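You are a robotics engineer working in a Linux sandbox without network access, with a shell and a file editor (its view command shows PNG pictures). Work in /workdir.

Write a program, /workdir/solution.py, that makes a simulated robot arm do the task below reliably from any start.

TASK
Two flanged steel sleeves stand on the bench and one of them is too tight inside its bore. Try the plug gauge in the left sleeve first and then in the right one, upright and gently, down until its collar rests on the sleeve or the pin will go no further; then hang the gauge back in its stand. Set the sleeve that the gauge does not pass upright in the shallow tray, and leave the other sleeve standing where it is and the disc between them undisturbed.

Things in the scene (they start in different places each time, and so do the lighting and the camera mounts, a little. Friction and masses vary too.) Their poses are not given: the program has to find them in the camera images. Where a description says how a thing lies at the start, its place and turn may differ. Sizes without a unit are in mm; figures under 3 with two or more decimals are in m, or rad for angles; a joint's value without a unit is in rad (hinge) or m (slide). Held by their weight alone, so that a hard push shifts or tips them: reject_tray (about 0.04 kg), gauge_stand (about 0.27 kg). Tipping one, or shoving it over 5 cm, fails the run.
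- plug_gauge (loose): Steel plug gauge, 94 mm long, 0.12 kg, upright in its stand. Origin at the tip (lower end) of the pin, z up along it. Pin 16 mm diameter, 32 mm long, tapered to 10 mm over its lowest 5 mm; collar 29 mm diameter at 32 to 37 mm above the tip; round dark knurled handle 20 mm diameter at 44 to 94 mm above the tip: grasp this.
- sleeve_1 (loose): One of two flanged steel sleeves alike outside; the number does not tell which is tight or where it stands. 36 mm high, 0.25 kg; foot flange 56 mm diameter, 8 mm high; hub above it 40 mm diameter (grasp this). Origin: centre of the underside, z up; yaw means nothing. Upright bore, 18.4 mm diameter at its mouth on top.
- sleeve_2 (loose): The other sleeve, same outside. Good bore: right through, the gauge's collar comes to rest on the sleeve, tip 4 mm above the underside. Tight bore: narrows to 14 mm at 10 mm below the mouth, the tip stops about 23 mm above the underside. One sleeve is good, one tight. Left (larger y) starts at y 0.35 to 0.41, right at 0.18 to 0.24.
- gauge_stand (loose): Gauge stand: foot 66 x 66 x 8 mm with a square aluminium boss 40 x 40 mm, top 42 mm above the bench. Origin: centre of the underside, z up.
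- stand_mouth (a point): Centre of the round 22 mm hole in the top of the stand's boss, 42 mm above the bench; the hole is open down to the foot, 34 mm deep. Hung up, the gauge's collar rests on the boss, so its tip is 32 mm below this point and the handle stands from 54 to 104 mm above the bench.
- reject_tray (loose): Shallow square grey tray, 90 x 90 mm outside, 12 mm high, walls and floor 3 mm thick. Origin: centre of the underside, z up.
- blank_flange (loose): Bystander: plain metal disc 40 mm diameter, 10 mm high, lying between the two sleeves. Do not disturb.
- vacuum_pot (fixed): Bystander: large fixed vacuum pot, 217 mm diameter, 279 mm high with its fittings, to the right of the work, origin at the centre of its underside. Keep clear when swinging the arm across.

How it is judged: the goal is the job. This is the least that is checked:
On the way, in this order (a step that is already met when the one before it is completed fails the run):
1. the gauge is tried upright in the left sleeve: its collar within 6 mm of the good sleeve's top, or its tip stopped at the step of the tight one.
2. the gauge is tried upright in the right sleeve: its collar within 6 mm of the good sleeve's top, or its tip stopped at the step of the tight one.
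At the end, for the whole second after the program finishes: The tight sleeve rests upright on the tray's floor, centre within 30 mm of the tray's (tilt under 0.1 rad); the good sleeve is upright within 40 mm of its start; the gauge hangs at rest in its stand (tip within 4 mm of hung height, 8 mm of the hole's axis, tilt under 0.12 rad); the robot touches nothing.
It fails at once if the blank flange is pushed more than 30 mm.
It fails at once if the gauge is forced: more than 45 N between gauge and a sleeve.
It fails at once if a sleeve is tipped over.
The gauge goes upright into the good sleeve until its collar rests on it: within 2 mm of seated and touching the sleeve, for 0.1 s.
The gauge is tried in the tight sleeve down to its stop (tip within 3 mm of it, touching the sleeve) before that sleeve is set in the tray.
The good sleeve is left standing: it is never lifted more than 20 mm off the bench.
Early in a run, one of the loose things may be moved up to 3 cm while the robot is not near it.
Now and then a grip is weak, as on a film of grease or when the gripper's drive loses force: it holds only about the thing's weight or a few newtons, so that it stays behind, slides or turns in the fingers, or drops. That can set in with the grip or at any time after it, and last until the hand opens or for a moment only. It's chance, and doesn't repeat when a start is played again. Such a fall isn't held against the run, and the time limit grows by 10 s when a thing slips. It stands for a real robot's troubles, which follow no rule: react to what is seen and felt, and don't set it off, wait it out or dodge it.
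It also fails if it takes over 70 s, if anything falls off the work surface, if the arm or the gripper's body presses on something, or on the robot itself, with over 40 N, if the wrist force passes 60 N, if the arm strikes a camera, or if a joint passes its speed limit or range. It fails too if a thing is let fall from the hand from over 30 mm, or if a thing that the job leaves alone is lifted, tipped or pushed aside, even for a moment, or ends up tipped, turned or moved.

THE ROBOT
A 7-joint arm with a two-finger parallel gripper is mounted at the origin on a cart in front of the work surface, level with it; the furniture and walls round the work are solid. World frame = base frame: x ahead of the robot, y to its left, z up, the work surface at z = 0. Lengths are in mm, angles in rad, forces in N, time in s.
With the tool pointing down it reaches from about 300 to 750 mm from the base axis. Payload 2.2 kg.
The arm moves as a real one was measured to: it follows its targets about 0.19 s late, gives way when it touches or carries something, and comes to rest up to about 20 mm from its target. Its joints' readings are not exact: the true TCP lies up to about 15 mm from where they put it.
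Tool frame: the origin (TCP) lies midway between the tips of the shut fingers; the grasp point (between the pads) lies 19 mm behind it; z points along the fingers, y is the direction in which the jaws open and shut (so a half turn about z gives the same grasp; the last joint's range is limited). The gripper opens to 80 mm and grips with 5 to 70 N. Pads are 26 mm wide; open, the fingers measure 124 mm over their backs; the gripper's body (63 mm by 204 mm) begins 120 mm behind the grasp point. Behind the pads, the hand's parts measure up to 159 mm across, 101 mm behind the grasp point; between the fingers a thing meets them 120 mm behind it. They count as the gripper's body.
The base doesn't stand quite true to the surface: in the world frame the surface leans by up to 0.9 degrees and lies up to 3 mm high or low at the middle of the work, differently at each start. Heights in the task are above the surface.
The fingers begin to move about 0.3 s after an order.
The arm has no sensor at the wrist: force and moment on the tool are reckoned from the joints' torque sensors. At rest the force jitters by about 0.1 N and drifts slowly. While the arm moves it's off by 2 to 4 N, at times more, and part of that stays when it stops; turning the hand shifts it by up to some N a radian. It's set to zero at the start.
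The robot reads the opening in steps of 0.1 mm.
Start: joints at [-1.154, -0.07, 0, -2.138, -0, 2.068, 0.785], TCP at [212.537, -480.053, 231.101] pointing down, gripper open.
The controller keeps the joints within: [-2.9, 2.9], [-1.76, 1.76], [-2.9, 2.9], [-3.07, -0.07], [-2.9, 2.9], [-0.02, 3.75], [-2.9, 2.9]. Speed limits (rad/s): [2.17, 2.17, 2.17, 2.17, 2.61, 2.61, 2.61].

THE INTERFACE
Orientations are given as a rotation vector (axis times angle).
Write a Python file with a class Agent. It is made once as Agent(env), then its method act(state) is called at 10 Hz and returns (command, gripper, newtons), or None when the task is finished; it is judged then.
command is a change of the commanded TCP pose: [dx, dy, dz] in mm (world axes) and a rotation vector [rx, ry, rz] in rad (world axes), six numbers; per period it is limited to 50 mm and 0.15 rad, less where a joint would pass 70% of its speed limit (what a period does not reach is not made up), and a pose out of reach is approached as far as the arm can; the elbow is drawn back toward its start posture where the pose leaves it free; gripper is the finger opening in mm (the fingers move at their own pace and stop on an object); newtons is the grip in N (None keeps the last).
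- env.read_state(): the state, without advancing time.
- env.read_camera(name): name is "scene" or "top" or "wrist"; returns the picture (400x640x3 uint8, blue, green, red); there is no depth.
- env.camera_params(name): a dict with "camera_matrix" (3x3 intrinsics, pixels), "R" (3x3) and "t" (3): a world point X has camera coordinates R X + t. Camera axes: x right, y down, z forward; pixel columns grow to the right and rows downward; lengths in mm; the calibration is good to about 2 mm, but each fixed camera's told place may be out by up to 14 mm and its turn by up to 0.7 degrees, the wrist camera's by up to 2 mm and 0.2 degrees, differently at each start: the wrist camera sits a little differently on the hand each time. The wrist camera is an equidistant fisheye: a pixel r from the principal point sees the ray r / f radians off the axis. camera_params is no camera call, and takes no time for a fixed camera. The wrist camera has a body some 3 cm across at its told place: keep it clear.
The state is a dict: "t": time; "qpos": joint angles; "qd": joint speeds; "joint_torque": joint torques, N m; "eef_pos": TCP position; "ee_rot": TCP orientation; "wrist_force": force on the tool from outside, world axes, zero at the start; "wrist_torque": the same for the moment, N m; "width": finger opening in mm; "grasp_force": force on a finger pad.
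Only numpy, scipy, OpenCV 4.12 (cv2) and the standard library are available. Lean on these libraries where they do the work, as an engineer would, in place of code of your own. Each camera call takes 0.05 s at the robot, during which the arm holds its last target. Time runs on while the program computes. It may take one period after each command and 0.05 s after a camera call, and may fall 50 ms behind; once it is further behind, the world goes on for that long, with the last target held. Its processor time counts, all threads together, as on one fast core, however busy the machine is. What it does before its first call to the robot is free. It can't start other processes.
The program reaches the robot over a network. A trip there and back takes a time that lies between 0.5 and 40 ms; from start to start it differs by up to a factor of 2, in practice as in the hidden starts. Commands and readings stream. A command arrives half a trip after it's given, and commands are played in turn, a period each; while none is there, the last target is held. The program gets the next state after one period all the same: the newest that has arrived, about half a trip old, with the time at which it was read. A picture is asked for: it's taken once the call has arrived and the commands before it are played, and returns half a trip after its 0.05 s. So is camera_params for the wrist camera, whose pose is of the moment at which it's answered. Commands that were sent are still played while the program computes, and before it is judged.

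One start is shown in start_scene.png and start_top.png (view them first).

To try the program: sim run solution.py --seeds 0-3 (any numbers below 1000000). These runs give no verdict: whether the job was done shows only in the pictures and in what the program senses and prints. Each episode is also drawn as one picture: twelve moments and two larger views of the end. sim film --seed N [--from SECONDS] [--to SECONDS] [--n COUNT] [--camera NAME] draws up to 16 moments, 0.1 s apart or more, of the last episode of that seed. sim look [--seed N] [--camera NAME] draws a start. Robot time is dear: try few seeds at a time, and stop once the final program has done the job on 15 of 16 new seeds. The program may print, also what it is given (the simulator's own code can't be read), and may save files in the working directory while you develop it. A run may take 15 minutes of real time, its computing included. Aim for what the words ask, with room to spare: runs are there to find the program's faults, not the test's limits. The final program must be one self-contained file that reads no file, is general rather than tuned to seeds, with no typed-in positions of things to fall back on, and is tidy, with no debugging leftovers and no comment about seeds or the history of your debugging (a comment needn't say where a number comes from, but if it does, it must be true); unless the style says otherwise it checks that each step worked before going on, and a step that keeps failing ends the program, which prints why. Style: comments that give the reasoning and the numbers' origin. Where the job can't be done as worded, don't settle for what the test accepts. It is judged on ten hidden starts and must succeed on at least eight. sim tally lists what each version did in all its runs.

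View /workdir/start_scene.png

View /workdir/start_top.png

```bash
cd /workdir; ls -la; sim --help; sim run --help; sim film --help; sim look --help; nproc; python3 -V
```

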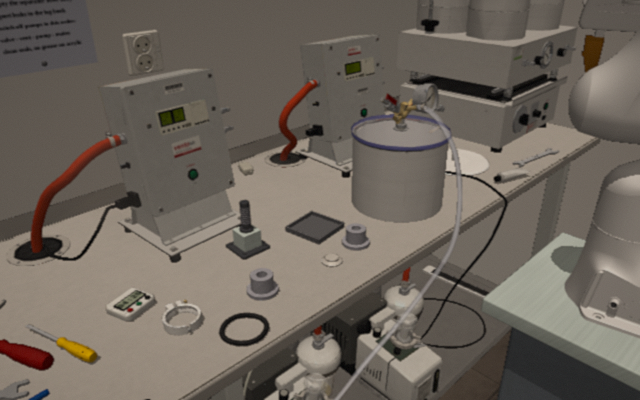

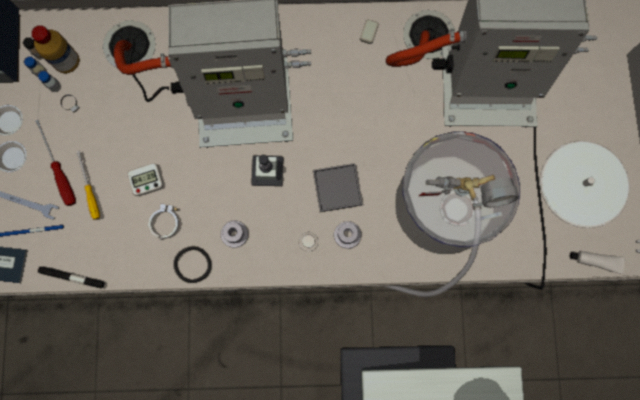

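```text
total 728
drwxr-xr-x  3 agent agent   4096 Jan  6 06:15 .
drwxr-xr-x 23 root  root    4096 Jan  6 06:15 ..
drwxr-xr-x  2 agent agent   4096 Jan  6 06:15 pics
-rw-r--r--  1 agent agent 367888 Jan  1  1970 start_scene.png
-rw-r--r--  1 agent agent 360782 Jan  1  1970 start_top.png
usage: sim [-h] {run,look,film,tally} ...

positional arguments:
  {run,look,film,tally}

options:
  -h, --help            show this help message and exit
usage: sim run [-h] [--seeds SEEDS] [--film] program

positional arguments:
  program

options:
  -h, --help     show this help message and exit
  --seeds SEEDS
  --film
usage: sim film [-h] [--seed SEED] [--from START] [--to STOP] [--n N]
                [--camera CAMERA]

options:
  -h, --help       show this help message and exit
  --seed SEED
  --from START
  --to STOP
  --n N
  --camera CAMERA
usage: sim look [-h] [--seed SEED] [--camera CAMERA]

options:
  -h, --help       show this help message and exit
  --seed SEED
  --camera CAMERA
4
Python 3.13.15
```

```bash
cd /workdir; cat > probe.py <<'E'
import numpy as np, cv2, pickle
class Agent:
    def __init__(s, env):
        s.env=env
    def act(s, st):
        np.set_printoptions(precision=4,suppress=True)
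        print(st)
        for n in ("scene","top","wrist"):
            p=s.env.camera_params(n); print(n,p, -np.array(p['R']).T@np.array(p['t']))
            cv2.imwrite(f"/workdir/p_{n}.png", s.env.read_camera(n))
        return None
E
sim run probe.py --seeds 0; for i in 1 2 3 4 5 6; do sim look --seed $i --camera top; done; ls . pics
```

```text
seed 0: ran (1.47 s)
  peaks (forces smoothed over 0.04 s; joint_speed as a share of its limit): {'wrist_N': 0.06, 'joint_speed': 0.0}
  printed:
    {'t': 0.0, 'qpos': array([-1.154 , -0.0681,  0.    , -2.1376, -0.    ,  2.068 ,  0.785 ]), 'qd': array([-0.0035, -0.002 , -0.0029, -0.0011,  0.0015,  0.0055,  0.0008]), 'joint_torque': array([ -0.1442, -27.8378,  -0.1575,  22.8352,   0.5617,   2.4461,
             0.0237]), 'eef_pos': array([ 212.5435, -480.0636,  230.2339]), 'ee_rot': array([-2.6323,  1.7133,  0.002 ]), 'wrist_force': array([0., 0., 0.]), 'wrist_torque': array([-0.0032, -0.002 , -0.0048]), 'grasp_force': 0.0, 'width': 80.444}
    scene {'camera_matrix': array([[524.7083,   0.    , 319.9691],
           [  0.    , 524.7083, 204.3345],
           [  0.    ,   0.    ,   1.    ]]), 'R': array([[-0.7282, -0.6847, -0.0302],
           [-0.3127,  0.3711, -0.8744],
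           [ 0.6099, -0.6273, -0.4843]]), 't': array([473.6045, 112.4767, 916.5049])} [-178.8961  857.4356  556.5374]
    top {'camera_matrix': array([[666.0479,   0.    , 322.8914],
           [  0.    , 666.0479, 193.8008],
           [  0.    ,   0.    ,   1.    ]]), 'R': array([[-0.0031, -1.    , -0.0067],
           [-0.9853,  0.0042, -0.1709],
           [ 0.1709,  0.0061, -0.9853]]), 't': array([ 244.6686,  496.3904, 1290.639 ])} [ 269.26    234.7759 1358.0849]
    wrist {'camera_matrix': array([[309.7069,   0.    , 321.0711],
           [  0.    , 309.7069, 204.371 ],
           [  0.    ,   0.    ,   1.    ]]), 'R': array([[-0.9146, -0.4043, -0.0001],
           [-0.3925,  0.8879,  0.2399],
           [-0.0969,  0.2195, -0.9708]]), 't': array([ -8.317 , 477.9258, 546.1782])} [ 232.9316 -547.5881  415.5514]
1 run
picture: /workdir/pics/look_1.png
picture: /workdir/pics/look_2.png
picture: /workdir/pics/look_3.png
picture: /workdir/pics/look_4.png
picture: /workdir/pics/look_5.png
picture: /workdir/pics/look_6.png
.:
p_scene.png
p_top.png
p_wrist.png
pics
probe.py
start_scene.png
start_top.png

pics:
look_1.png
look_2.png
look_3.png
look_4.png
look_5.png
look_6.png
```

```bash
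cd /workdir; python3 -c "
import cv2,numpy as np
ims=[cv2.imread(f'pics/look_{i}.png') for i in range(1,7)]
print(ims[0].shape)
cv2.imwrite('m.png',np.vstack([np.hstack(ims[i:i+2]) for i in (0,2,4)]))
"
```

View /workdir/m.png

View /workdir/p_wrist.png

```text
(400, 640, 3)
```

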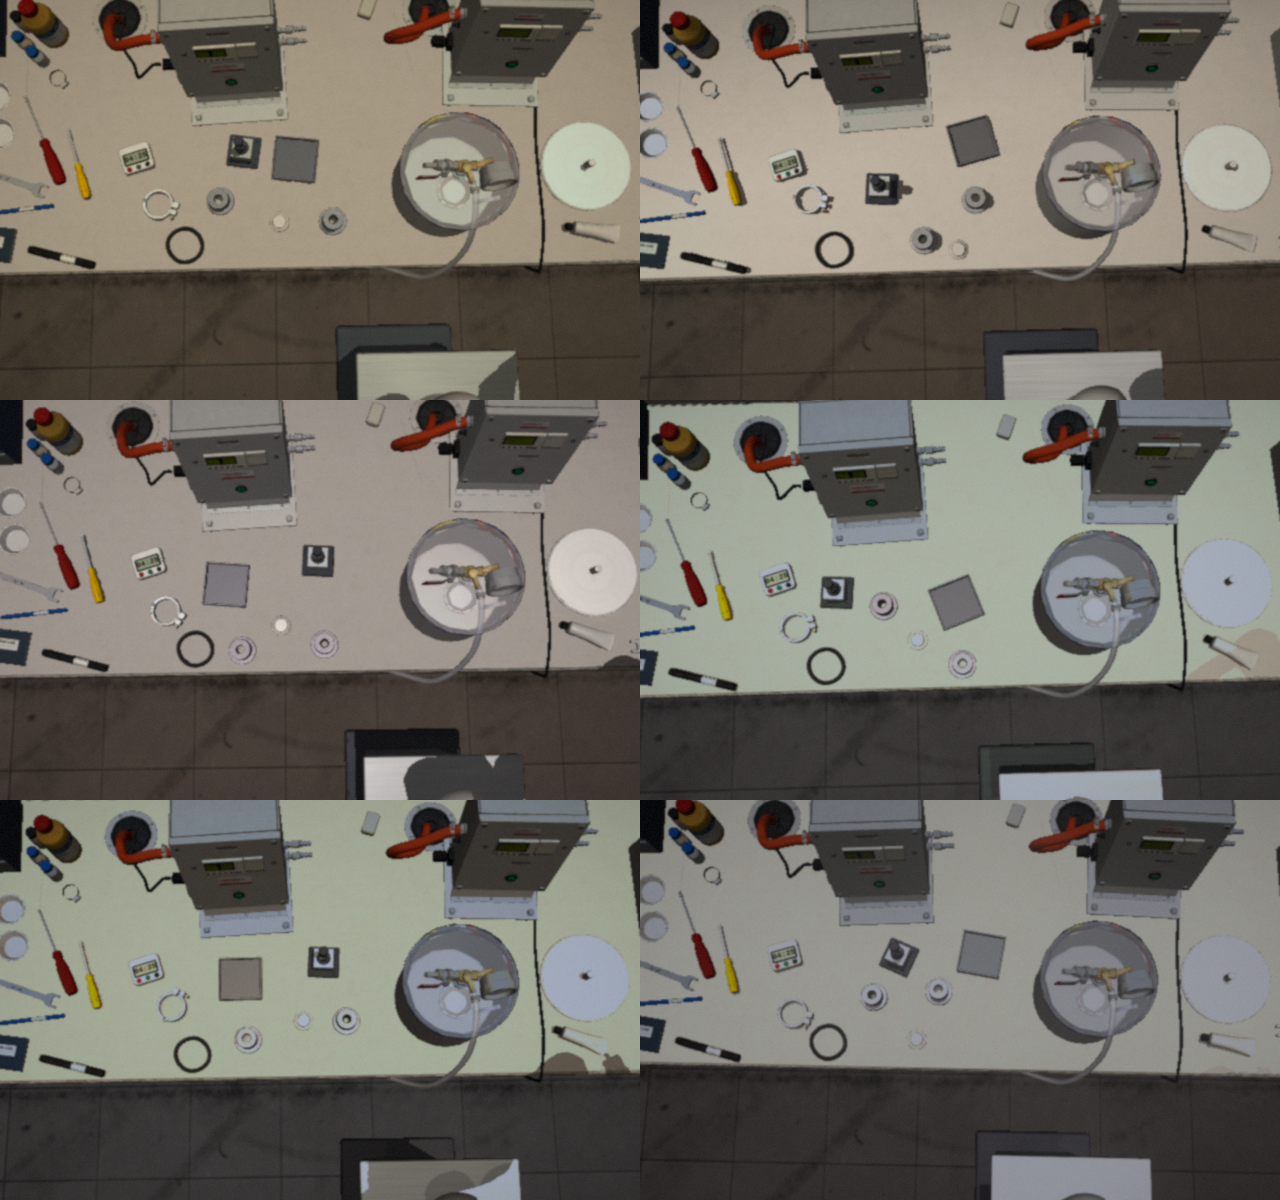

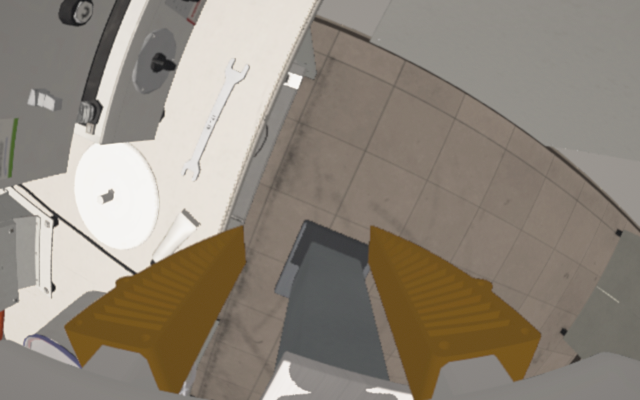

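```bash
cd /workdir; python3 -c "
import cv2,numpy as np
a=cv2.imread('p_scene.png')[0:320,80:480];b=cv2.imread('p_top.png')[0:320,140:540]
cv2.imwrite('m.png',cv2.resize(np.hstack([a,b]),None,fx=2.4,fy=2.4,interpolation=cv2.INTER_CUBIC))
"
```

View /workdir/m.png

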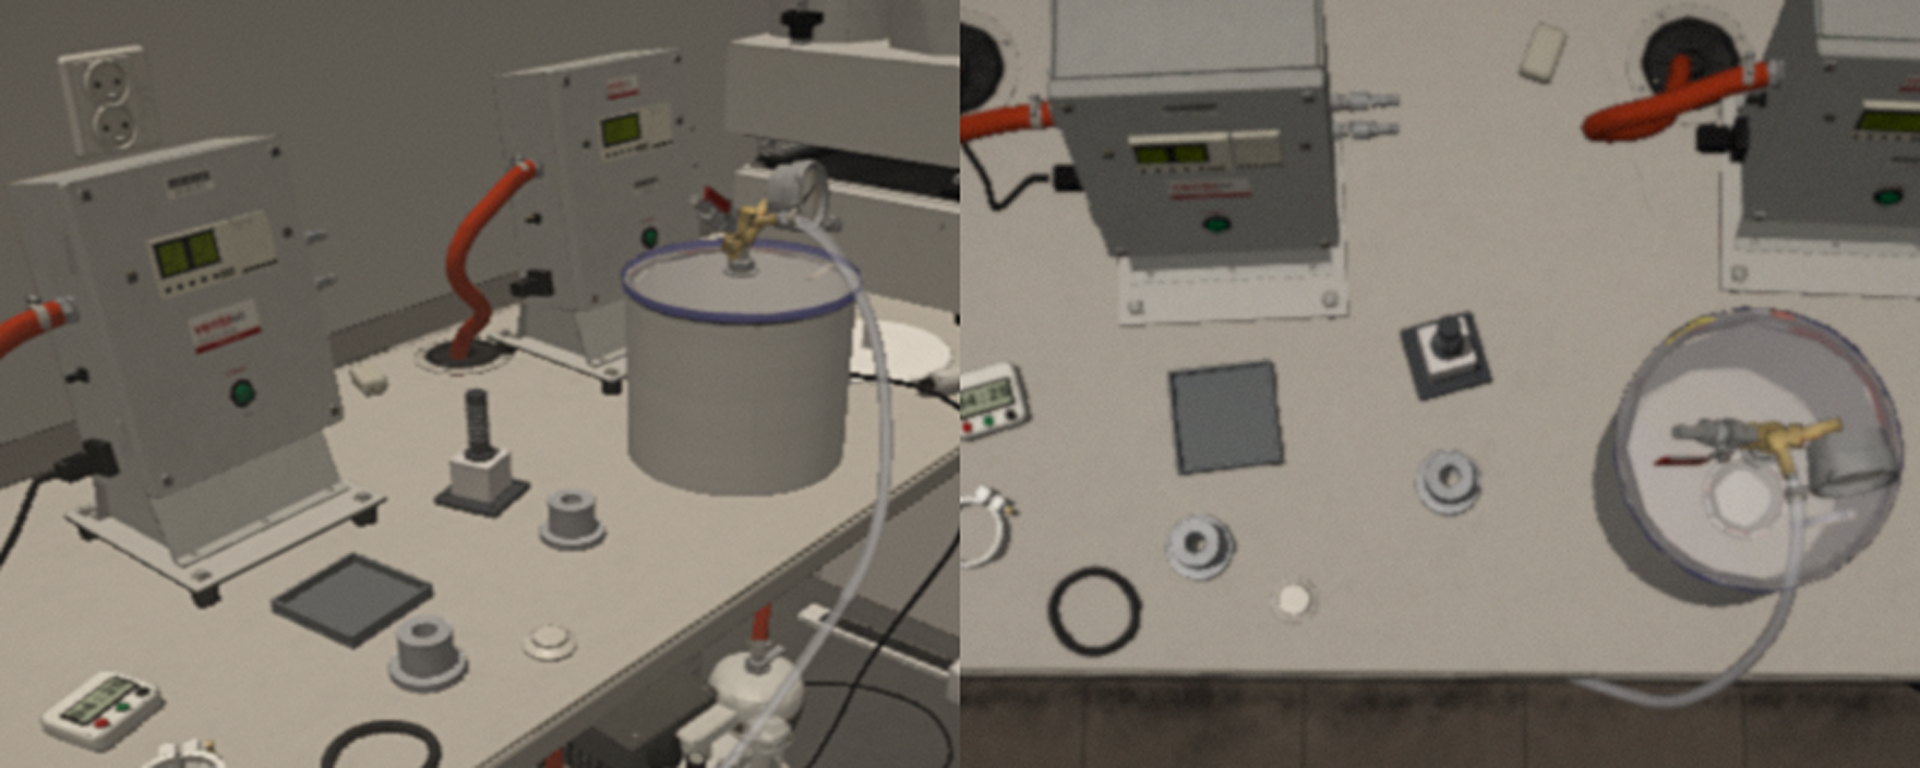

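```bash
cd /workdir; cat > tri.py <<'E'
import numpy as np,cv2
Ks=np.array([[524.7083,0,319.9691],[0,524.7083,204.3345],[0,0,1]]);Rs=np.array([[-0.7282,-0.6847,-0.0302],[-0.3127,0.3711,-0.8744],[0.6099,-0.6273,-0.4843]]);ts=np.array([473.6045,112.4767,916.5049])
Kt=np.array([[666.0479,0,322.8914],[0,666.0479,193.8008],[0,0,1]]);Rt=np.array([[-0.0031,-1,-0.0067],[-0.9853,0.0042,-0.1709],[0.1709,0.0061,-0.9853]]);tt=np.array([244.6686,496.3904,1290.639])
Ps=Ks@np.c_[Rs,ts];Pt=Kt@np.c_[Rt,tt]
for n,a,b in [('instr topL',(66,182),(1054,92)),('topR',(280,140),(1326,86)),('botL',(160,495),(1108,255)),('botR',(345,420),(1338,247)),('plateL',(200,590),(1120,323)),('plateR',(386,498),(1348,315)),('gauge',(476,394),(1448,326)),('slL',(424,628),(1196,543)),('slR',(571,498),(1450,476)),('disc',(549,637),(1294,599)),('potc',(741,275),(1760,448)),('valve',(700,205),(1675,432))]:
    X=cv2.triangulatePoints(Ps,Pt,np.array([a[0]/2.4+80,a[1]/2.4]),np.array([(b[0]-960)/2.4+140,b[1]/2.4]));print(n,(X[:3]/X[3]).ravel().round())
E
python3 tri.py
```

```text
instr topL [704. 470. 328.]
topR [710. 286. 321.]
botL [660. 475.  92.]
botR [670. 287.  83.]
plateL [622. 477.  22.]
plateR [630. 282.  17.]
gauge [597. 197.  97.]
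slL [429. 408.  36.]
slR [485. 196.  32.]
disc [384. 328.   6.]
potc [483. -35. 167.]
valve [477.  42. 252.]
```

```bash
cd /workdir; mkdir -p d; cat > probe.py <<'E'
import numpy as np, cv2, pickle
from scipy.spatial.transform import Rotation as Rot
def down(a):
    # tool x = -camera dir? determined from start
    return Rot.from_euler('z',a)*Rot.from_matrix([[1,0,0],[0,-1,0],[0,0,-1]])
class Agent:
    def __init__(s, env):
        s.env=env; s.g=s.run(); s.log=[]; s.pics=[]; s.w=80
    def act(s, st):
        s.st=st
        try: c=next(s.g)
        except StopIteration:
            pickle.dump((s.log,s.pics),open('/workdir/d/probe.pkl','wb')); return None
        s.log.append((st,s.p.copy(),s.R.as_rotvec(),s.w))
        return c,s.w,20
    def go(s,p,a,T):
        n=int(T*10);p0=s.p.copy();a0=s.a
        for i in range(1,n+1):
            u=i/n;u=u*u*(3-2*u);q=p0+(np.array(p)-p0)*u;b=a0+(a-a0)*u
            R=down(b);c=np.r_[q-s.p,(R*s.R.inv()).as_rotvec()];s.p=q;s.R=R;s.a=b;yield c
    def wait(s,T):
        for i in range(int(T*10)): yield np.zeros(6)
    def pic(s,n='wrist'):
        im=s.env.read_camera(n);s.pics.append((n,im,s.env.camera_params(n),s.env.read_state()))
    def run(s):
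        s.p=np.array(s.st['eef_pos']);s.R=Rot.from_rotvec(s.st['ee_rot']);M=s.R.as_matrix();s.a=np.arctan2(M[1,0],M[0,0]);print(s.a)
        s.pic('top');s.pic()
        yield from s.go([330,-330,370],0,1.3)
        yield from s.go([400,200,370],1.8,2.2)
        yield from s.go([480,300,230],2.36,1.2)
        yield from s.wait(1);s.pic()
        yield from s.go([597,197,130],2.36,1.3)
        yield from s.wait(1);s.pic()
        yield from s.go([429,408,120],2.36,1.5)
        yield from s.wait(1);s.pic()
        yield from s.go([429,408,70],2.36,.8)
        yield from s.wait(1);s.pic()
        for ax in range(3):
            d=np.eye(3)[ax]
            for k in (1,1,1,1,-1,-1,-1,-1):
                yield from s.go(s.p+d*k*2,2.36,.1);yield from s.wait(.5)
        s.w=20
        yield from s.wait(1.5);s.pic()
        s.w=0
        yield from s.wait(1);s.pic()
        yield from s.go([485,196,110],1.9,1.5)
        yield from s.wait(1);s.pic()
E
sim run probe.py --seeds 0; cat > an.py <<'E'
import pickle,numpy as np,cv2
from scipy.spatial.transform import Rotation as Rot
np.set_printoptions(precision=2,suppress=True,linewidth=200)
log,pics=pickle.load(open('d/probe.pkl','rb'))
for i,(st,p,r,w) in enumerate(log):
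    if i%2==0 or 100<i<125: print(f"{st['t']:.2f}",p,st['eef_pos']-p,np.degrees((Rot.from_rotvec(st['ee_rot'])*Rot.from_rotvec(r).inv()).as_rotvec()),st['wrist_force'],st['width'])
for n,im,c,st in pics[1:]:
    M=Rot.from_rotvec(st['ee_rot']).as_matrix();print(M.T@(-c['R'].T@c['t']-st['eef_pos']),np.degrees(Rot.from_matrix(c['R']@M).as_rotvec()),st['qpos'])
ims=[p[1] for p in pics[2:8]]
cv2.imwrite('m.png',np.vstack([np.hstack(ims[i:i+2]) for i in (0,2,4)]))
E
python3 an.py
```

View /workdir/m.png

```text
seed 0: ran (33.58 s)
  peaks (forces smoothed over 0.04 s; joint_speed as a share of its limit): {'wrist_N': 1.27, 'joint_speed': 0.34}
  printed:
    -1.1540047628582175
seed 0 drawn, picture: /workdir/pics/film_2_0.png
1 run
0.00 [ 214.52 -477.54  232.59] [-1.98 -2.53 -2.35] [ 0.08  0.04 -1.11] [0. 0. 0.] 80.444
0.32 [ 228.42 -459.78  249.13] [-15.82 -20.25 -18.91] [ 0.08  0.04 -8.91] [-0.4  -0.22  0.11] 80.444
0.52 [ 251.3  -430.54  276.36] [-31.17 -45.85 -43.34] [ -0.09  -0.04 -17.64] [-1.77 -1.28 -1.85] 80.087
0.72 [ 278.03 -396.39  308.16] [-36.94 -58.13 -56.56] [ -0.08   0.14 -22.26] [-2.6   0.04 -2.29] 79.968
0.92 [ 303.48 -363.88  338.45] [-36.28 -56.36 -54.13] [ -0.44   0.31 -22.54] [-3.48 -0.71 -1.3 ] 79.968
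1.12 [ 322.52 -339.56  361.09] [-29.52 -44.7  -42.3 ] [ -0.81   0.21 -18.61] [-5.44 -0.43 -1.37] 79.968
1.32 [ 330. -330.  370.] [-15.43 -24.36 -23.56] [ -1.01   0.06 -10.41] [-6.81 -0.94 -0.1 ] 79.968
1.52 [ 331.63 -317.66  370.  ] [ -4.11 -19.98  -7.66] [-1.15 -0.05 -5.44] [-6.27 -1.25 -0.12] 79.968
1.72 [ 336.1  -283.81  370.  ] [ -4.69 -47.67  -5.23] [-1.02  0.02 -9.06] [-6.97 -2.52 -1.3 ] 79.968
1.92 [ 342.78 -233.24  370.  ] [ -4.31 -79.71  -3.44] [ -0.45   0.16 -14.07] [-6.45 -4.08 -1.21] 79.968
2.12 [ 351.04 -170.72  370.  ] [ -1.86 -99.1   -1.53] [ -0.13   0.28 -17.92] [-8.55 -4.7  -1.58] 79.968
2.32 [ 360.24 -101.04  370.  ] [  -0.99 -107.5     0.53] [ -0.13   0.3  -20.38] [-8.19 -5.29 -0.16] 79.968
2.52 [369.76 -28.96 370.  ] [  -1.88 -108.95    1.61] [ -0.25   0.11 -21.53] [-7.9  -7.5  -0.89] 79.968
2.72 [378.96  40.72 370.  ] [  -3.3  -104.58    1.44] [ -0.4   -0.25 -21.35] [-8.31 -7.52 -1.93] 79.968
2.92 [387.22 103.24 370.  ] [ -6.84 -94.55  -0.06] [ -0.5   -0.37 -19.8 ] [-6.06 -8.85 -1.04] 79.968
3.12 [393.9  153.81 370.  ] [-17.15 -80.95  -2.72] [ -0.86  -0.15 -16.93] [ -5.93 -10.32  -1.55] 79.968
3.32 [398.37 187.66 370.  ] [-20.06 -60.92  -1.99] [ -0.95  -0.22 -12.61] [ -6.2  -11.26  -0.37] 79.968
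3.52 [400. 200. 370.] [-16.58 -30.31  -2.42] [-0.25  0.12 -6.91] [ -5.81 -10.4   -0.52] 79.968
3.72 [405.93 207.41 359.63] [-18.39 -13.03   6.58] [ 0.1   0.68 -4.81] [ -4.57 -11.68  -1.68] 79.968
3.92 [420.74 225.93 333.7 ] [-28.44 -23.58  28.98] [ 0.02  0.69 -8.49] [ -4.89 -12.61  -0.81] 79.968
4.12 [440. 250. 300.] [-35.99 -35.85  49.06] [  0.17   0.27 -11.81] [ -3.71 -12.95   0.29] 79.968
4.32 [459.26 274.07 266.3 ] [-37.75 -38.7   52.96] [  0.18   0.14 -12.7 ] [ -3.07 -12.3   -1.31] 79.968
4.52 [474.07 292.59 240.37] [-35.05 -34.32  40.54] [  0.02   0.35 -10.91] [ -2.28 -13.21  -0.07] 79.968
4.72 [480. 300. 230.] [-25.   -20.7   18.98] [-0.07  0.7  -6.46] [ -1.37 -12.26  -0.13] 79.968
4.92 [480. 300. 230.] [-14.17  -6.88  -1.25] [-0.1   1.18 -2.34] [ -0.52 -12.01  -1.47] 79.968
5.12 [480. 300. 230.] [-10.02  -2.94  -5.72] [-0.07  1.41 -1.29] [ -1.39 -12.63  -1.33] 79.968
5.32 [480. 300. 230.] [-8.3  -2.1  -3.79] [ 0.03  1.18 -1.12] [ -1.51 -13.02  -1.02] 79.968
5.52 [480. 300. 230.] [-8.13 -1.94 -3.65] [ 0.    1.13 -1.08] [ -1.6  -13.01  -1.02] 79.968
5.72 [480. 300. 230.] [-8.05 -2.09 -3.73] [-0.04  1.12 -1.06] [ -1.47 -12.91  -1.17] 79.968
5.98 [487.46 293.44 223.63] [-15.4    4.27   2.55] [-0.09  1.1  -1.05] [ -1.56 -12.86  -1.05] 79.968
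6.18 [506.41 276.75 207.42] [-32.59  18.17  18.29] [-0.12  1.11 -1.01] [ -1.58 -11.94  -0.83] 79.968
6.38 [531.76 254.43 185.76] [-45.55  28.41  31.99] [ 0.03  0.99 -1.  ] [ -0.71 -11.84   0.17] 79.968
6.58 [558.39 230.99 163.  ] [-51.14  31.65  34.3 ] [ 0.06  0.93 -0.98] [ -1.49 -11.53  -0.3 ] 79.968
6.78 [581.18 210.92 143.52] [-48.71  28.09  29.78] [ 0.07  1.03 -1.  ] [ -2.09 -12.14  -0.81] 79.968
6.98 [595.03 198.73 131.68] [-37.69  17.71  19.71] [ 0.03  1.12 -1.03] [ -1.62 -12.    -0.76] 79.968
7.18 [597. 197. 130.] [-20.85   3.25   4.52] [-0.08  1.23 -1.03] [ -0.62 -11.79  -0.48] 79.968
7.38 [597. 197. 130.] [-12.23  -2.22  -3.25] [-0.16  1.36 -1.02] [ -0.06 -12.91  -1.35] 79.968
7.58 [597. 197. 130.] [-10.16  -1.58  -2.8 ] [-0.11  1.23 -1.  ] [  0.23 -12.65  -1.26] 79.968
7.78 [597. 197. 130.] [-9.53 -1.4  -2.21] [-0.09  1.15 -0.99] [  0.36 -11.97  -1.73] 79.968
7.98 [597. 197. 130.] [-9.55 -1.39 -2.21] [-0.09  1.16 -0.98] [  0.39 -12.06  -1.58] 79.968
8.18 [594.86 199.69 129.87] [-7.38 -4.09 -2.06] [-0.09  1.15 -0.97] [  0.5  -12.17  -1.44] 79.968
8.45 [579.53 218.94 128.96] [  7.87 -23.08  -1.15] [-0.09  1.15 -0.94] [  0.54 -12.34  -1.11] 79.968
8.65 [553.44 251.7  127.41] [ 30.76 -46.77   0.33] [-0.1   1.16 -0.06] [  0.49 -13.74  -0.74] 79.968
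8.85 [521.39 291.97 125.5 ] [ 47.54 -57.94  -1.83] [-0.1   1.49  0.62] [  0.16 -12.65  -0.65] 79.968
9.05 [488.14 333.73 123.52] [ 51.52 -56.6   -4.26] [0.07 1.77 0.71] [ -1.38 -13.74  -1.56] 79.968
9.25 [458.47 370.99 121.75] [ 45.78 -49.75  -3.35] [0.11 1.86 0.74] [ -0.53 -12.72   0.05] 79.968
9.45 [437.16 397.75 120.49] [ 33.12 -37.21  -2.63] [-0.02  1.8   0.78] [ -1.13 -12.48  -0.88] 79.968
9.65 [429. 408. 120.] [ 14.28 -16.73  -3.26] [-0.15  1.74  0.82] [ -1.18 -13.49  -0.41] 79.968
9.85 [429. 408. 120.] [-1.02  0.09 -3.37] [-0.22  1.67  0.87] [ -0.27 -12.87   0.18] 79.968
10.05 [429. 408. 120.] [-3.36  2.63 -3.35] [-0.23  1.66  0.88] [ -0.52 -13.72   0.52] 79.968
10.25 [429. 408. 120.] [-1.98  1.19 -3.41] [-0.26  1.62  0.7 ] [ -0.26 -13.49   0.6 ] 79.968
10.35 [429. 408. 120.] [-1.54  0.7  -3.49] [-0.3   1.59  0.66] [ -0.2  -13.67   0.57] 79.968
10.45 [429. 408. 120.] [-1.36  0.54 -3.55] [-0.35  1.55  0.65] [ -0.24 -13.32   0.51] 79.968
10.55 [429. 408. 120.] [-1.32  0.54 -3.58] [-0.39  1.51  0.67] [ -0.26 -13.22   0.62] 79.968
10.65 [429. 408. 120.] [-1.29  0.49 -3.67] [-0.44  1.47  0.69] [ -0.18 -13.3    0.73] 79.968
10.75 [429.   408.   117.85] [-1.2   0.41 -1.57] [-0.48  1.43  0.7 ] [ -0.42 -13.22   0.7 ] 79.968
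10.92 [429.   408.   112.19] [-0.99  0.21  4.01] [-0.54  1.37  0.7 ] [ -0.3  -13.12   0.84] 79.968
11.02 [429.   408.   104.18] [-0.82  0.16 11.89] [-0.55  1.33  0.7 ] [ -0.21 -13.12   0.82] 79.968
11.12 [429. 408.  95.] [-0.8  -0.06 19.9 ] [-0.51  1.23  0.69] [ -0.65 -13.31   0.71] 79.968
11.22 [429.   408.    85.82] [-1.35 -0.91 25.89] [-0.46  1.11  0.68] [ -1.04 -13.09   0.07] 79.968
11.32 [429.   408.    77.81] [-2.13 -1.73 28.17] [-0.4   1.02  0.68] [ -1.3  -13.4    0.04] 79.968
11.42 [429.   408.    72.15] [-2.8  -2.25 25.58] [-0.37  0.99  0.68] [ -1.24 -12.96  -0.44] 79.968
11.52 [429. 408.  70.] [-3.24 -2.54 18.26] [-0.37  1.03  0.67] [ -0.92 -12.51  -0.86] 79.968
11.62 [429. 408.  70.] [-3.45 -2.67  9.34] [-0.41  1.1   0.66] [ -0.92 -12.02  -0.41] 79.968
11.72 [429. 408.  70.] [-3.45 -2.7   2.67] [-0.47  1.18  0.65] [  0.06 -12.25  -0.68] 79.968
11.82 [429. 408.  70.] [-3.45 -2.78 -0.82] [-0.53  1.22  0.65] [  0.07 -12.36  -0.97] 79.968
11.92 [429. 408.  70.] [-3.37 -2.89 -1.46] [-0.57  1.2   0.65] [  0.35 -12.39  -0.45] 79.968
12.02 [429. 408.  70.] [-3.21 -2.85 -1.46] [-0.58  1.16  0.66] [  0.33 -12.45  -0.8 ] 79.968
12.12 [429. 408.  70.] [-3.14 -2.87 -1.47] [-0.6   1.13  0.67] [  0.38 -12.4   -0.7 ] 79.968
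12.22 [429. 408.  70.] [-3.06 -2.92 -1.49] [-0.63  1.1   0.68] [  0.17 -12.3   -0.74] 79.968
12.32 [429. 408.  70.] [-2.97 -3.03 -1.51] [-0.66  1.08  0.68] [  0.19 -12.2   -0.73] 79.968
12.42 [429. 408.  70.] [-2.9  -3.13 -1.55] [-0.68  1.05  0.69] [ -0.08 -12.22  -0.8 ] 79.968
12.52 [429. 408.  70.] [-2.79 -3.22 -1.56] [-0.71  1.03  0.69] [  0.27 -12.19  -0.78] 79.968
12.62 [431. 408.  70.] [-4.72 -3.3  -1.58] [-0.73  1.01  0.69] [  0.27 -12.14  -0.63] 79.968
12.78 [431. 408.  70.] [-4.57 -3.42 -1.59] [-0.77  0.97  0.7 ] [  0.24 -11.98  -0.57] 79.968
12.98 [431. 408.  70.] [-3.84 -4.14 -1.61] [-0.8   0.93  0.62] [  0.29 -12.41  -0.49] 79.968
13.18 [431. 408.  70.] [-3.27 -4.71 -1.62] [-0.84  0.89  0.56] [  0.35 -12.23  -0.44] 79.968
13.38 [433. 408.  70.] [-5.26 -4.7  -1.64] [-0.87  0.85  0.59] [  0.22 -12.32  -0.51] 79.968
13.58 [433. 408.  70.] [-4.54 -5.39 -1.66] [-0.91  0.81  0.52] [  0.03 -12.29  -0.35] 79.968
13.78 [433. 408.  70.] [-4.01 -5.92 -1.65] [-0.94  0.77  0.46] [  0.17 -12.38  -0.59] 79.968
13.98 [435. 408.  70.] [-6.03 -5.86 -1.65] [-0.96  0.75  0.48] [ -0.04 -12.35  -0.46] 79.968
14.18 [435. 408.  70.] [-5.3  -6.56 -1.65] [-0.99  0.71  0.41] [ -0.08 -12.4   -0.33] 79.968
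14.38 [435. 408.  70.] [-4.81 -7.07 -1.66] [-1.01  0.68  0.35] [ -0.39 -12.39  -0.49] 79.968
14.58 [437. 408.  70.] [-6.85 -7.03 -1.68] [-1.03  0.67  0.37] [ -0.38 -12.31  -0.59] 79.968
14.78 [437. 408.  70.] [-6.05 -7.52 -1.49] [-1.04  0.62  0.3 ] [ -0.41 -12.3   -0.61] 79.968
14.98 [437. 408.  70.] [-5.45 -7.9  -1.36] [-1.05  0.59  0.24] [ -0.38 -12.44  -0.64] 79.968
15.18 [435. 408.  70.] [-3.51 -7.8  -1.35] [-1.05  0.58  0.25] [ -0.51 -12.49  -0.53] 79.968
15.38 [435. 408.  70.] [-4.19 -7.09 -1.36] [-1.04  0.59  0.31] [ -0.52 -12.99  -0.73] 79.968
15.58 [435. 408.  70.] [-4.59 -6.65 -1.35] [-1.04  0.59  0.35] [ -0.45 -13.03  -0.82] 79.968
15.78 [433. 408.  70.] [-2.47 -6.78 -1.38] [-1.05  0.59  0.32] [ -0.15 -12.9   -0.83] 79.968
15.98 [433. 408.  70.] [-3.09 -6.14 -1.39] [-1.04  0.6   0.38] [ -0.26 -12.32  -0.95] 79.968
16.18 [433. 408.  70.] [-3.53 -5.67 -1.38] [-1.04  0.6   0.42] [ -0.38 -12.49  -0.89] 79.968
16.38 [431. 408.  70.] [-1.41 -5.8  -1.39] [-1.04  0.6   0.4 ] [ -0.53 -12.49  -0.64] 79.968
16.58 [431. 408.  70.] [-2.02 -5.16 -1.38] [-1.03  0.61  0.46] [ -0.19 -12.36  -0.86] 79.968
16.78 [431. 408.  70.] [-2.45 -4.72 -1.39] [-1.03  0.61  0.5 ] [ -0.44 -12.25  -1.06] 79.968
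16.98 [429. 408.  70.] [-0.31 -4.82 -1.38] [-1.03  0.6   0.48] [ -0.16 -12.34  -0.91] 79.968
17.18 [429. 408.  70.] [-0.93 -4.2  -1.4 ] [-1.02  0.62  0.54] [ -0.39 -12.32  -0.93] 79.968
17.38 [429. 408.  70.] [-1.4  -3.72 -1.4 ] [-1.02  0.62  0.58] [ -0.2  -12.62  -0.99] 79.968
17.58 [429. 410.  70.] [-1.27 -5.86 -1.41] [-1.02  0.62  0.56] [ -0.48 -12.81  -1.34] 79.968
17.78 [429. 410.  70.] [-1.88 -5.2  -1.4 ] [-1.01  0.62  0.63] [ -0.74 -12.42  -1.17] 79.968
17.98 [429. 410.  70.] [-2.36 -4.68 -1.39] [-1.01  0.63  0.68] [ -0.64 -12.33  -1.32] 79.968
18.18 [429. 412.  70.] [-2.23 -6.83 -1.41] [-1.01  0.63  0.66] [ -0.42 -12.34  -1.35] 79.968
18.38 [429. 412.  70.] [-2.82 -6.2  -1.39] [-1.    0.63  0.73] [ -0.23 -12.51  -1.18] 79.968
18.58 [429. 412.  70.] [-3.28 -5.69 -1.37] [-0.99  0.64  0.78] [ -0.23 -12.94  -0.8 ] 79.968
18.78 [429. 414.  70.] [-3.19 -7.8  -1.38] [-1.    0.63  0.76] [ -0.33 -12.72  -0.92] 79.968
18.98 [429. 414.  70.] [-3.77 -7.22 -1.4 ] [-0.99  0.64  0.82] [  0.01 -13.21  -1.05] 79.968
19.18 [429. 414.  70.] [-4.27 -6.72 -1.42] [-0.99  0.65  0.88] [  0.15 -13.19  -0.9 ] 79.968
19.38 [429. 416.  70.] [-4.15 -8.82 -1.42] [-0.99  0.65  0.86] [  0.04 -13.06  -1.08] 79.968
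19.58 [429. 416.  70.] [-4.72 -8.22 -1.41] [-0.98  0.65  0.92] [  0.61 -12.71  -0.92] 79.968
19.78 [429. 416.  70.] [-5.2  -7.68 -1.39] [-0.97  0.66  0.98] [  0.62 -12.54  -0.51] 79.968
19.98 [429. 414.  70.] [-5.07 -5.85 -1.41] [-0.98  0.66  0.95] [  0.31 -12.67  -0.45] 79.968
20.18 [429. 414.  70.] [-4.41 -6.55 -1.41] [-1.    0.64  0.87] [  0.37 -12.25  -0.45] 79.968
20.38 [429. 414.  70.] [-4.12 -6.86 -1.42] [-1.01  0.63  0.83] [  0.25 -12.31  -0.56] 79.968
20.58 [429. 412.  70.] [-4.12 -4.86 -1.42] [-1.    0.64  0.82] [  0.29 -12.23  -0.53] 79.968
20.78 [429. 412.  70.] [-3.55 -5.46 -1.41] [-1.02  0.62  0.76] [  0.16 -12.15  -0.44] 79.968
20.98 [429. 412.  70.] [-3.25 -5.77 -1.41] [-1.03  0.61  0.72] [ -0.04 -12.27  -0.28] 79.968
21.18 [429. 410.  70.] [-3.28 -3.73 -1.41] [-1.03  0.61  0.72] [ -0.05 -12.03  -0.37] 79.968
21.38 [429. 410.  70.] [-2.72 -4.33 -1.43] [-1.04  0.6   0.65] [ -0.15 -11.93  -0.2 ] 79.968
21.58 [429. 410.  70.] [-2.42 -4.64 -1.42] [-1.05  0.59  0.61] [ -0.15 -11.63  -0.48] 79.968
21.78 [429. 408.  70.] [-2.43 -2.67 -1.44] [-1.06  0.59  0.61] [ -0.03 -11.65  -0.4 ] 79.968
21.98 [429. 408.  70.] [-1.88 -3.22 -1.42] [-1.07  0.58  0.54] [ -0.37 -11.61  -0.26] 79.968
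22.18 [429. 408.  70.] [-1.59 -3.51 -1.42] [-1.08  0.57  0.51] [ -0.41 -11.53  -0.38] 79.968
22.38 [429. 408.  72.] [-1.6  -3.52 -3.44] [-1.08  0.57  0.51] [ -0.33 -11.59  -0.26] 79.968
22.58 [429. 408.  72.] [-1.61 -3.51 -3.43] [-1.08  0.57  0.51] [ -0.29 -11.52  -0.33] 79.968
22.78 [429. 408.  72.] [-1.6  -3.51 -3.43] [-1.08  0.57  0.51] [ -0.27 -11.58  -0.38] 79.968
22.98 [429. 408.  74.] [-1.6  -3.53 -5.42] [-1.08  0.57  0.51] [ -0.3  -11.55  -0.34] 79.968
23.18 [429. 408.  74.] [-1.59 -3.51 -5.42] [-1.08  0.57  0.51] [ -0.43 -11.58  -0.26] 79.968
23.38 [429. 408.  74.] [-1.6  -3.51 -5.41] [-1.08  0.57  0.51] [ -0.29 -11.56  -0.36] 79.968
23.58 [429. 408.  76.] [-1.6  -3.52 -7.42] [-1.08  0.57  0.51] [ -0.27 -11.49  -0.4 ] 79.968
23.78 [429. 408.  76.] [-1.54 -3.43 -7.22] [-1.06  0.55  0.51] [ -0.25 -11.63  -0.28] 79.968
23.98 [429. 408.  76.] [-1.45 -3.38 -6.97] [-1.05  0.54  0.51] [ -0.4  -11.66  -0.56] 79.968
24.18 [429. 408.  78.] [-1.43 -3.35 -8.91] [-1.04  0.53  0.51] [ -0.33 -11.66  -0.71] 79.968
24.38 [429. 408.  78.] [-1.09 -3.05 -7.9 ] [-0.98  0.46  0.51] [ -0.15 -12.22  -0.45] 79.968
24.58 [429. 408.  78.] [-0.75 -2.78 -6.91] [-0.91  0.39  0.5 ] [ -0.38 -11.96  -0.41] 79.968
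24.78 [429. 408.  76.] [-0.77 -2.75 -4.88] [-0.91  0.39  0.51] [ -0.67 -11.85  -0.52] 79.968
24.98 [429. 408.  76.] [-0.77 -2.72 -4.88] [-0.91  0.39  0.51] [ -0.56 -11.88  -0.42] 79.968
25.18 [429. 408.  76.] [-0.8  -2.72 -4.89] [-0.91  0.39  0.51] [ -0.59 -11.88  -0.56] 79.968
25.38 [429. 408.  74.] [-0.77 -2.74 -2.89] [-0.91  0.39  0.5 ] [ -0.53 -11.87  -0.66] 79.968
25.58 [429. 408.  74.] [-0.78 -2.74 -2.89] [-0.91  0.39  0.51] [ -0.46 -11.83  -0.64] 79.968
25.78 [429. 408.  74.] [-0.79 -2.75 -2.91] [-0.91  0.39  0.51] [ -0.47 -11.8   -0.46] 79.968
25.98 [429. 408.  72.] [-0.77 -2.77 -0.9 ] [-0.91  0.39  0.51] [ -0.54 -11.83  -0.43] 79.968
26.18 [429. 408.  72.] [-0.76 -2.76 -0.9 ] [-0.91  0.39  0.51] [ -0.51 -11.85  -0.45] 79.968
26.38 [429. 408.  72.] [-0.76 -2.76 -0.89] [-0.91  0.39  0.51] [ -0.7  -11.94  -0.59] 79.968
26.58 [429. 408.  70.] [-0.76 -2.77  1.09] [-0.91  0.39  0.51] [ -0.71 -11.89  -0.51] 79.968
26.78 [429. 408.  70.] [-0.76 -2.74  1.12] [-0.91  0.39  0.51] [ -0.49 -12.05  -0.47] 79.968
26.98 [429. 408.  70.] [-0.77 -2.73  1.11] [-0.91  0.39  0.51] [ -0.63 -12.03  -0.56] 79.968
27.18 [429. 408.  70.] [-0.77 -2.73  1.11] [-0.91  0.39  0.51] [ -0.57 -11.99  -0.53] 79.968
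27.38 [429. 408.  70.] [-0.8  -2.74  1.09] [-0.91  0.39  0.51] [ -0.64 -11.91  -0.48] 79.968
27.58 [429. 408.  70.] [-0.76 -2.74  1.11] [-0.91  0.39  0.51] [ -0.51 -11.99  -0.47] 65.093
27.78 [429. 408.  70.] [-0.77 -2.73  1.12] [-0.91  0.39  0.51] [ -0.55 -11.87  -0.52] 45.220000000000006
27.98 [429. 408.  70.] [-0.77 -2.75  1.11] [-0.91  0.39  0.51] [ -0.71 -12.01  -0.51] 25.228
28.18 [429. 408.  70.] [-0.73 -2.76  1.12] [-0.91  0.39  0.5 ] [ -0.57 -11.98  -0.51] 20.111
28.38 [429. 408.  70.] [-0.76 -2.76  1.12] [-0.91  0.39  0.51] [ -0.58 -11.99  -0.54] 19.992
28.58 [429. 408.  70.] [-0.78 -2.73  1.11] [-0.91  0.39  0.51] [ -0.53 -11.88  -0.55] 19.992
28.85 [429. 408.  70.] [-0.77 -2.74  1.12] [-0.91  0.39  0.51] [ -0.47 -11.91  -0.53] 19.992
29.05 [429. 408.  70.] [-0.79 -2.74  1.08] [-0.91  0.39  0.51] [ -0.71 -11.85  -0.53] 14.518
29.25 [429. 408.  70.] [-0.76 -2.74  1.11] [-0.91  0.39  0.51] [ -0.7  -11.83  -0.5 ] 0.5950000000000001
29.45 [429. 408.  70.] [-0.76 -2.75  1.1 ] [-0.91  0.39  0.51] [ -0.64 -11.87  -0.53] 0.47600000000000003
29.65 [429.71 405.3   70.51] [-1.48 -0.03  0.61] [-0.91  0.39  0.84] [ -0.51 -11.93  -0.62] 0.47600000000000003
29.92 [434.82 385.95  74.16] [-6.43 18.88 -3.2 ] [-0.91  0.43  3.18] [ -0.86 -11.4   -0.49] 0.47600000000000003
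30.12 [443.52 353.04  80.37] [-11.17  43.42 -11.4 ] [-1.11  0.66  6.2 ] [ -1.01 -11.29  -0.08] 0.47600000000000003
30.32 [454.2  312.58  88.  ] [-11.52  59.16 -18.95] [-1.32  0.9   8.38] [ -0.77 -11.55  -0.55] 0.47600000000000003
30.52 [465.29 270.62  95.92] [ -9.3   62.17 -19.48] [-1.36  0.98  9.07] [ -1.27 -12.45  -0.2 ] 0.47600000000000003
30.72 [475.18 233.19 102.98] [ -6.96  55.91 -16.8 ] [-1.26  0.89  8.57] [ -2.41 -11.8    0.17] 0.47600000000000003
30.92 [482.28 206.3  108.06] [ -3.8   41.54 -13.34] [-1.11  0.72  6.96] [ -3.3  -13.13   0.28] 0.47600000000000003
31.12 [485. 196. 110.] [ 1.24 19.28 -8.86] [-0.89  0.5   4.21] [ -3.   -12.9   -0.42] 0.47600000000000003
31.32 [485. 196. 110.] [ 5.11  1.27 -5.08] [-0.7   0.35  1.88] [ -2.01 -12.7   -1.27] 0.47600000000000003
31.52 [485. 196. 110.] [ 5.   -2.02 -4.36] [-0.65  0.35  1.27] [ -2.74 -12.05  -0.95] 0.47600000000000003
31.72 [485. 196. 110.] [ 4.29 -1.25 -4.67] [-0.65  0.39  1.2 ] [ -2.69 -12.1   -0.83] 0.47600000000000003
31.92 [485. 196. 110.] [ 4.05 -0.77 -4.75] [-0.6   0.42  1.18] [ -2.62 -12.28  -0.66] 0.47600000000000003
32.12 [485. 196. 110.] [ 4.04 -0.79 -4.81] [-0.55  0.44  1.16] [ -2.63 -12.31  -0.59] 0.47600000000000003
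[  69.71    8.67 -185.42] [ 10.82  10.84 -89.56] [-1.15 -0.07 -0.   -2.14 -0.    2.07  0.79]
[  69.73    8.69 -185.43] [ 10.82  10.84 -89.56] [ 0.35  0.05  0.21 -2.01 -0.    2.04 -1.  ]
[  69.71    8.7  -185.43] [ 10.82  10.84 -89.56] [ 0.29  0.33  0.03 -1.88 -0.01  2.19 -1.23]
[  69.72    8.7  -185.43] [ 10.83  10.84 -89.56] [ 0.66  0.27  0.1  -2.   -0.02  2.25 -0.81]
[  69.68    8.7  -185.41] [ 10.82  10.84 -89.56] [ 0.7   0.34  0.06 -2.05 -0.02  2.36 -0.81]
[  69.71    8.7  -185.44] [ 10.83  10.84 -89.56] [ 0.75  0.33  0.01 -2.04 -0.01  2.36 -0.81]
[  69.74    8.69 -185.44] [ 10.82  10.84 -89.56] [ 0.75  0.33  0.01 -2.04 -0.01  2.36 -0.81]
[  69.72    8.69 -185.42] [ 10.83  10.84 -89.56] [ 0.51  0.11 -0.13 -2.27  0.01  2.37 -0.76]
```

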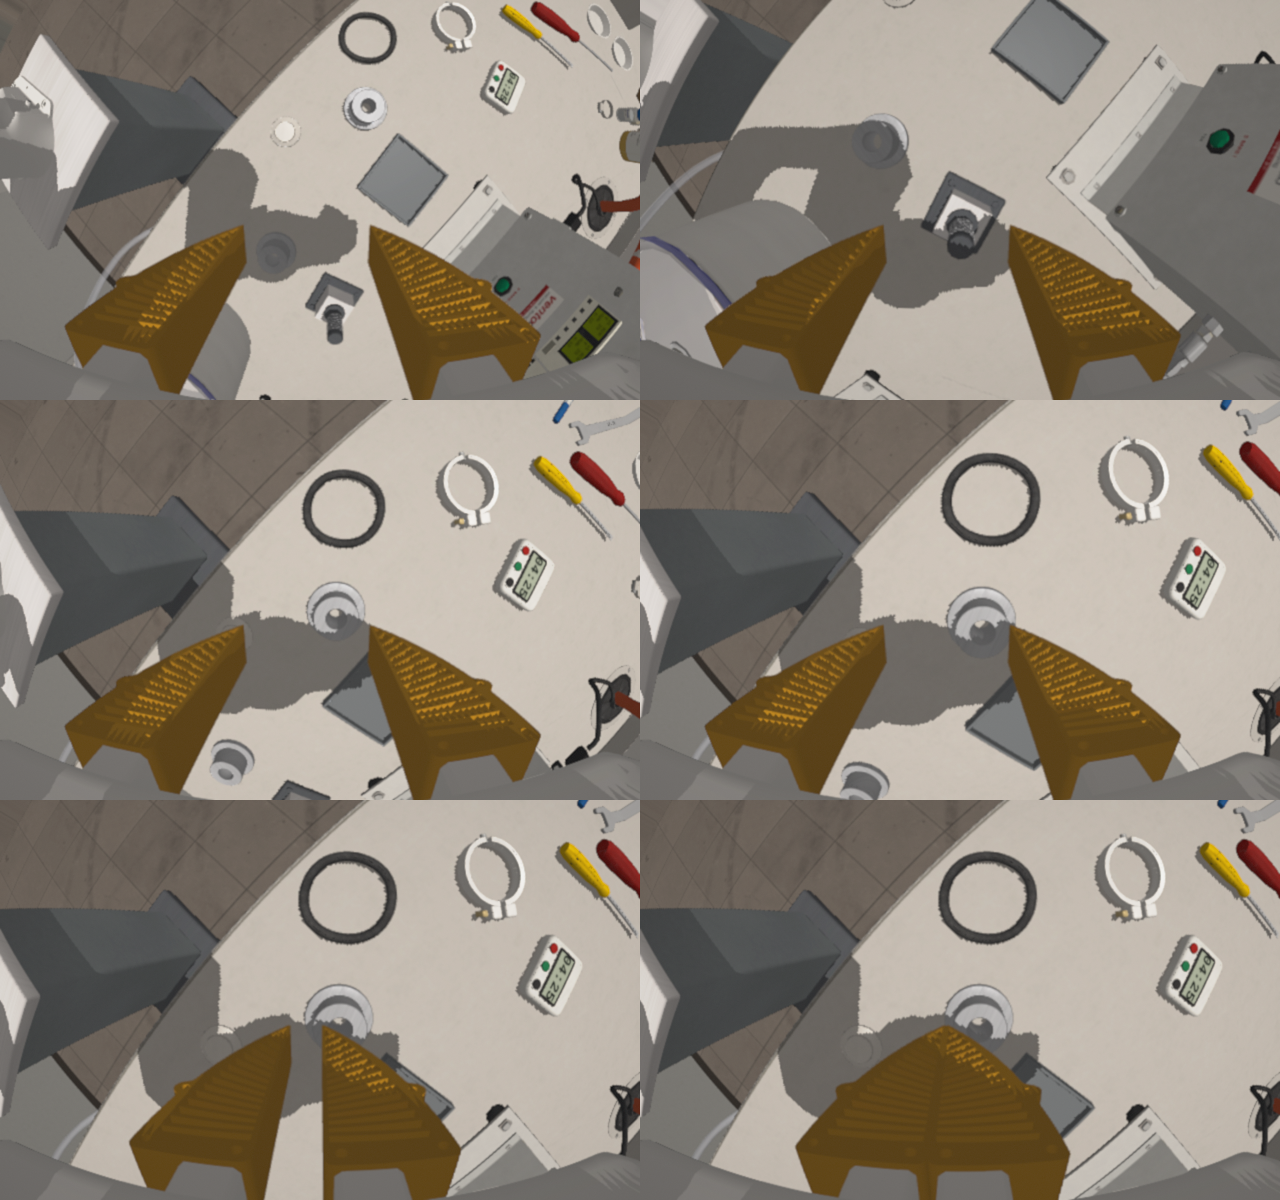

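```bash
cd /workdir; which gcc cc g++ clang; python3 -c "import numba" ; python3 -c "import matplotlib"; cat > arm.py <<'E'
import numpy as np
from scipy.spatial.transform import Rotation as Rot
A=[0,0,0,.0825,-.0825,0,.088];Dd=[.333,0,.316,0,.384,0,0];AL=np.array([0,-1,1,1,-1,1,1])*np.pi/2
Q0=np.array([-1.154,-0.07,0,-2.138,0,2.068,0.785])
def frames(q):
    T=np.eye(4);F=[]
    for a,d,al,t in zip(A,Dd,AL,q):
        ca,sa,c,s=np.cos(al),np.sin(al),np.cos(t),np.sin(t)
        T=T@np.array([[c,-s,0,a],[s*ca,c*ca,-sa,-d*sa],[s*sa,c*sa,ca,d*ca],[0,0,0,1]]);F.append(T)
    return np.array(F)
if __name__=='__main__':
    import pickle
    np.set_printoptions(precision=3,suppress=True,linewidth=200)
    log,_=pickle.load(open('d/probe.pkl','rb'))
    for st,*_ in log[::60]:
        T=frames(st['qpos'])[-1];print(T[:3,:3].T@(st['eef_pos']/1000-T[:3,3])*1000,Rot.from_matrix(T[:3,:3].T@Rot.from_rotvec(st['ee_rot']).as_matrix()).as_rotvec())
    for st,*_ in log[112:260:3]: print(round(st['t'],2),(st['qpos']-log[120][0]['qpos'])*1000)
E
python3 arm.py
```

```text
[ -0.   -0.  312.3] [ 0.    -0.    -0.785]
[  0.   -0.  312.3] [-0.     0.    -0.785]
[  0.   -0.  312.3] [ 0.     0.    -0.785]
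[  0.   -0.  312.3] [ 0.     0.    -0.785]
[  0.   -0.  312.3] [ 0.     0.    -0.785]
[  0.   -0.  312.3] [ 0.     0.    -0.785]
11.52 [-18.595 -35.025  19.252   4.724   0.005 -36.173   0.016]
11.82 [-10.412  -1.189  10.371  -0.016   0.006  -1.726   0.016]
12.12 [-3.96   0.024  3.973  0.016  0.004 -0.103  0.004]
12.42 [ 1.877  0.044 -1.904  0.006  0.006  0.015  0.009]
12.78 [ 7.85   0.041 -8.05   0.061 -0.009  0.145  0.019]
13.08 [ 10.003   0.03  -12.508   0.008   0.016   0.479   0.023]
13.38 [ 13.916   0.036 -16.46    0.022  -0.04    0.538   0.024]
13.68 [ 15.991   0.02  -20.793   0.009   0.014   0.858   0.035]
13.98 [ 19.003   0.009 -23.757   0.046   0.002   0.895   0.013]
14.28 [ 20.216   0.021 -27.258   0.032   0.019   1.169   0.021]
14.58 [ 22.479   0.028 -29.52    0.022  -0.01    1.186  -0.01 ]
14.88 [ 23.105   0.024 -32.361   0.739  -0.01    1.274  -0.005]
15.18 [ 24.768   0.001 -33.97    0.849   0.244   1.267   0.039]
15.48 [ 28.145   0.002 -34.953   0.853   1.223   1.264   0.027]
15.78 [ 29.612   0.042 -36.602   0.869   1.76    1.255   0.041]
16.08 [ 32.478   0.007 -37.283   0.838   2.568   1.271   0.014]
16.38 [ 33.792   0.022 -38.616   0.834   3.001   1.266   0.024]
16.68 [ 36.465   0.021 -39.122   0.81    3.793   1.241   0.039]
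16.98 [ 37.533   0.021 -40.254   0.883   4.164   1.257   0.025]
17.28 [ 39.992  -0.006 -40.517   0.864   4.805   1.246   0.032]
17.58 [ 40.968   0.031 -41.525   0.813   5.138   1.269   0.043]
17.88 [ 43.431   0.008 -41.724   0.828   5.754   1.243  -0.003]
18.18 [ 44.206   0.036 -42.514   0.842   5.99    1.254  -0.028]
18.48 [ 46.577   0.028 -42.645   0.846   6.574   1.268  -0.011]
18.78 [ 47.312   0.    -43.365   0.867   6.802   1.244   0.038]
19.08 [ 49.591   0.053 -43.433   0.833   7.339   1.261  -0.02 ]
19.38 [ 50.188   0.043 -44.036   0.833   7.532   1.281   0.015]
19.68 [ 52.403   0.024 -44.05    0.83    8.061   1.249   0.004]
19.98 [ 52.912   0.03  -44.622   0.855   8.211   1.263   0.026]
20.28 [ 52.953   0.004 -46.757   0.829   8.267   1.269   0.014]
20.58 [ 52.92    0.037 -46.832   0.846   8.425   1.27    0.044]
20.88 [ 52.908   0.048 -48.675   0.85    8.439   1.24    0.02 ]
21.18 [ 52.969   0.005 -48.794   0.849   8.523   1.252   0.007]
21.48 [ 52.94    0.034 -50.603   0.844   8.536   1.263   0.034]
21.78 [ 52.93    0.035 -50.72    0.815   8.552   1.243   0.033]
22.08 [ 52.946   0.014 -52.468   0.848   8.551   1.262   0.015]
22.38 [ 52.918   0.044 -52.562   0.833   8.539   1.269   0.017]
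22.68 [ 52.905   0.009 -52.553   0.873   8.567   1.232   0.016]
22.98 [ 52.931   0.    -52.581   0.826   8.545   1.223   0.002]
23.28 [ 52.906   0.002 -52.569   0.856   8.537   1.245   0.01 ]
23.58 [ 52.9     0.016 -52.546   0.843   8.557   1.248   0.031]
23.88 [ 52.937  -0.625 -52.555   0.844   8.541   1.246   0.04 ]
24.18 [ 52.942  -0.846 -52.58    0.848   8.581   1.277   0.049]
24.48 [ 52.914  -3.687 -52.575   0.832   8.553   1.246   0.06 ]
24.78 [ 52.923  -4.305 -52.569   0.832   8.534   1.246   0.028]
25.08 [ 52.947  -4.279 -52.544   0.821   8.55    1.234   0.036]
25.38 [ 52.927  -4.282 -52.58    0.86    8.613   1.241   0.044]
25.68 [ 52.938  -4.276 -52.574   0.863   8.576   1.248   0.019]
25.98 [ 52.892  -4.267 -52.57    0.851   8.55    1.192   0.043]
26.28 [ 52.953  -4.295 -52.591   0.852   8.549   1.257   0.024]
which: no gcc in (/usr/local/sbin:/usr/local/bin:/usr/sbin:/usr/bin:/sbin:/bin)
which: no cc in (/usr/local/sbin:/usr/local/bin:/usr/sbin:/usr/bin:/sbin:/bin)
which: no g++ in (/usr/local/sbin:/usr/local/bin:/usr/sbin:/usr/bin:/sbin:/bin)
which: no clang in (/usr/local/sbin:/usr/local/bin:/usr/sbin:/usr/bin:/sbin:/bin)
Traceback (most recent call last):
  File "<string>", line 1, in <module>
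    import numba
ModuleNotFoundError: No module named 'numba'
Traceback (most recent call last):
  File "<string>", line 1, in <module>
    import matplotlib
ModuleNotFoundError: No module named 'matplotlib'
```

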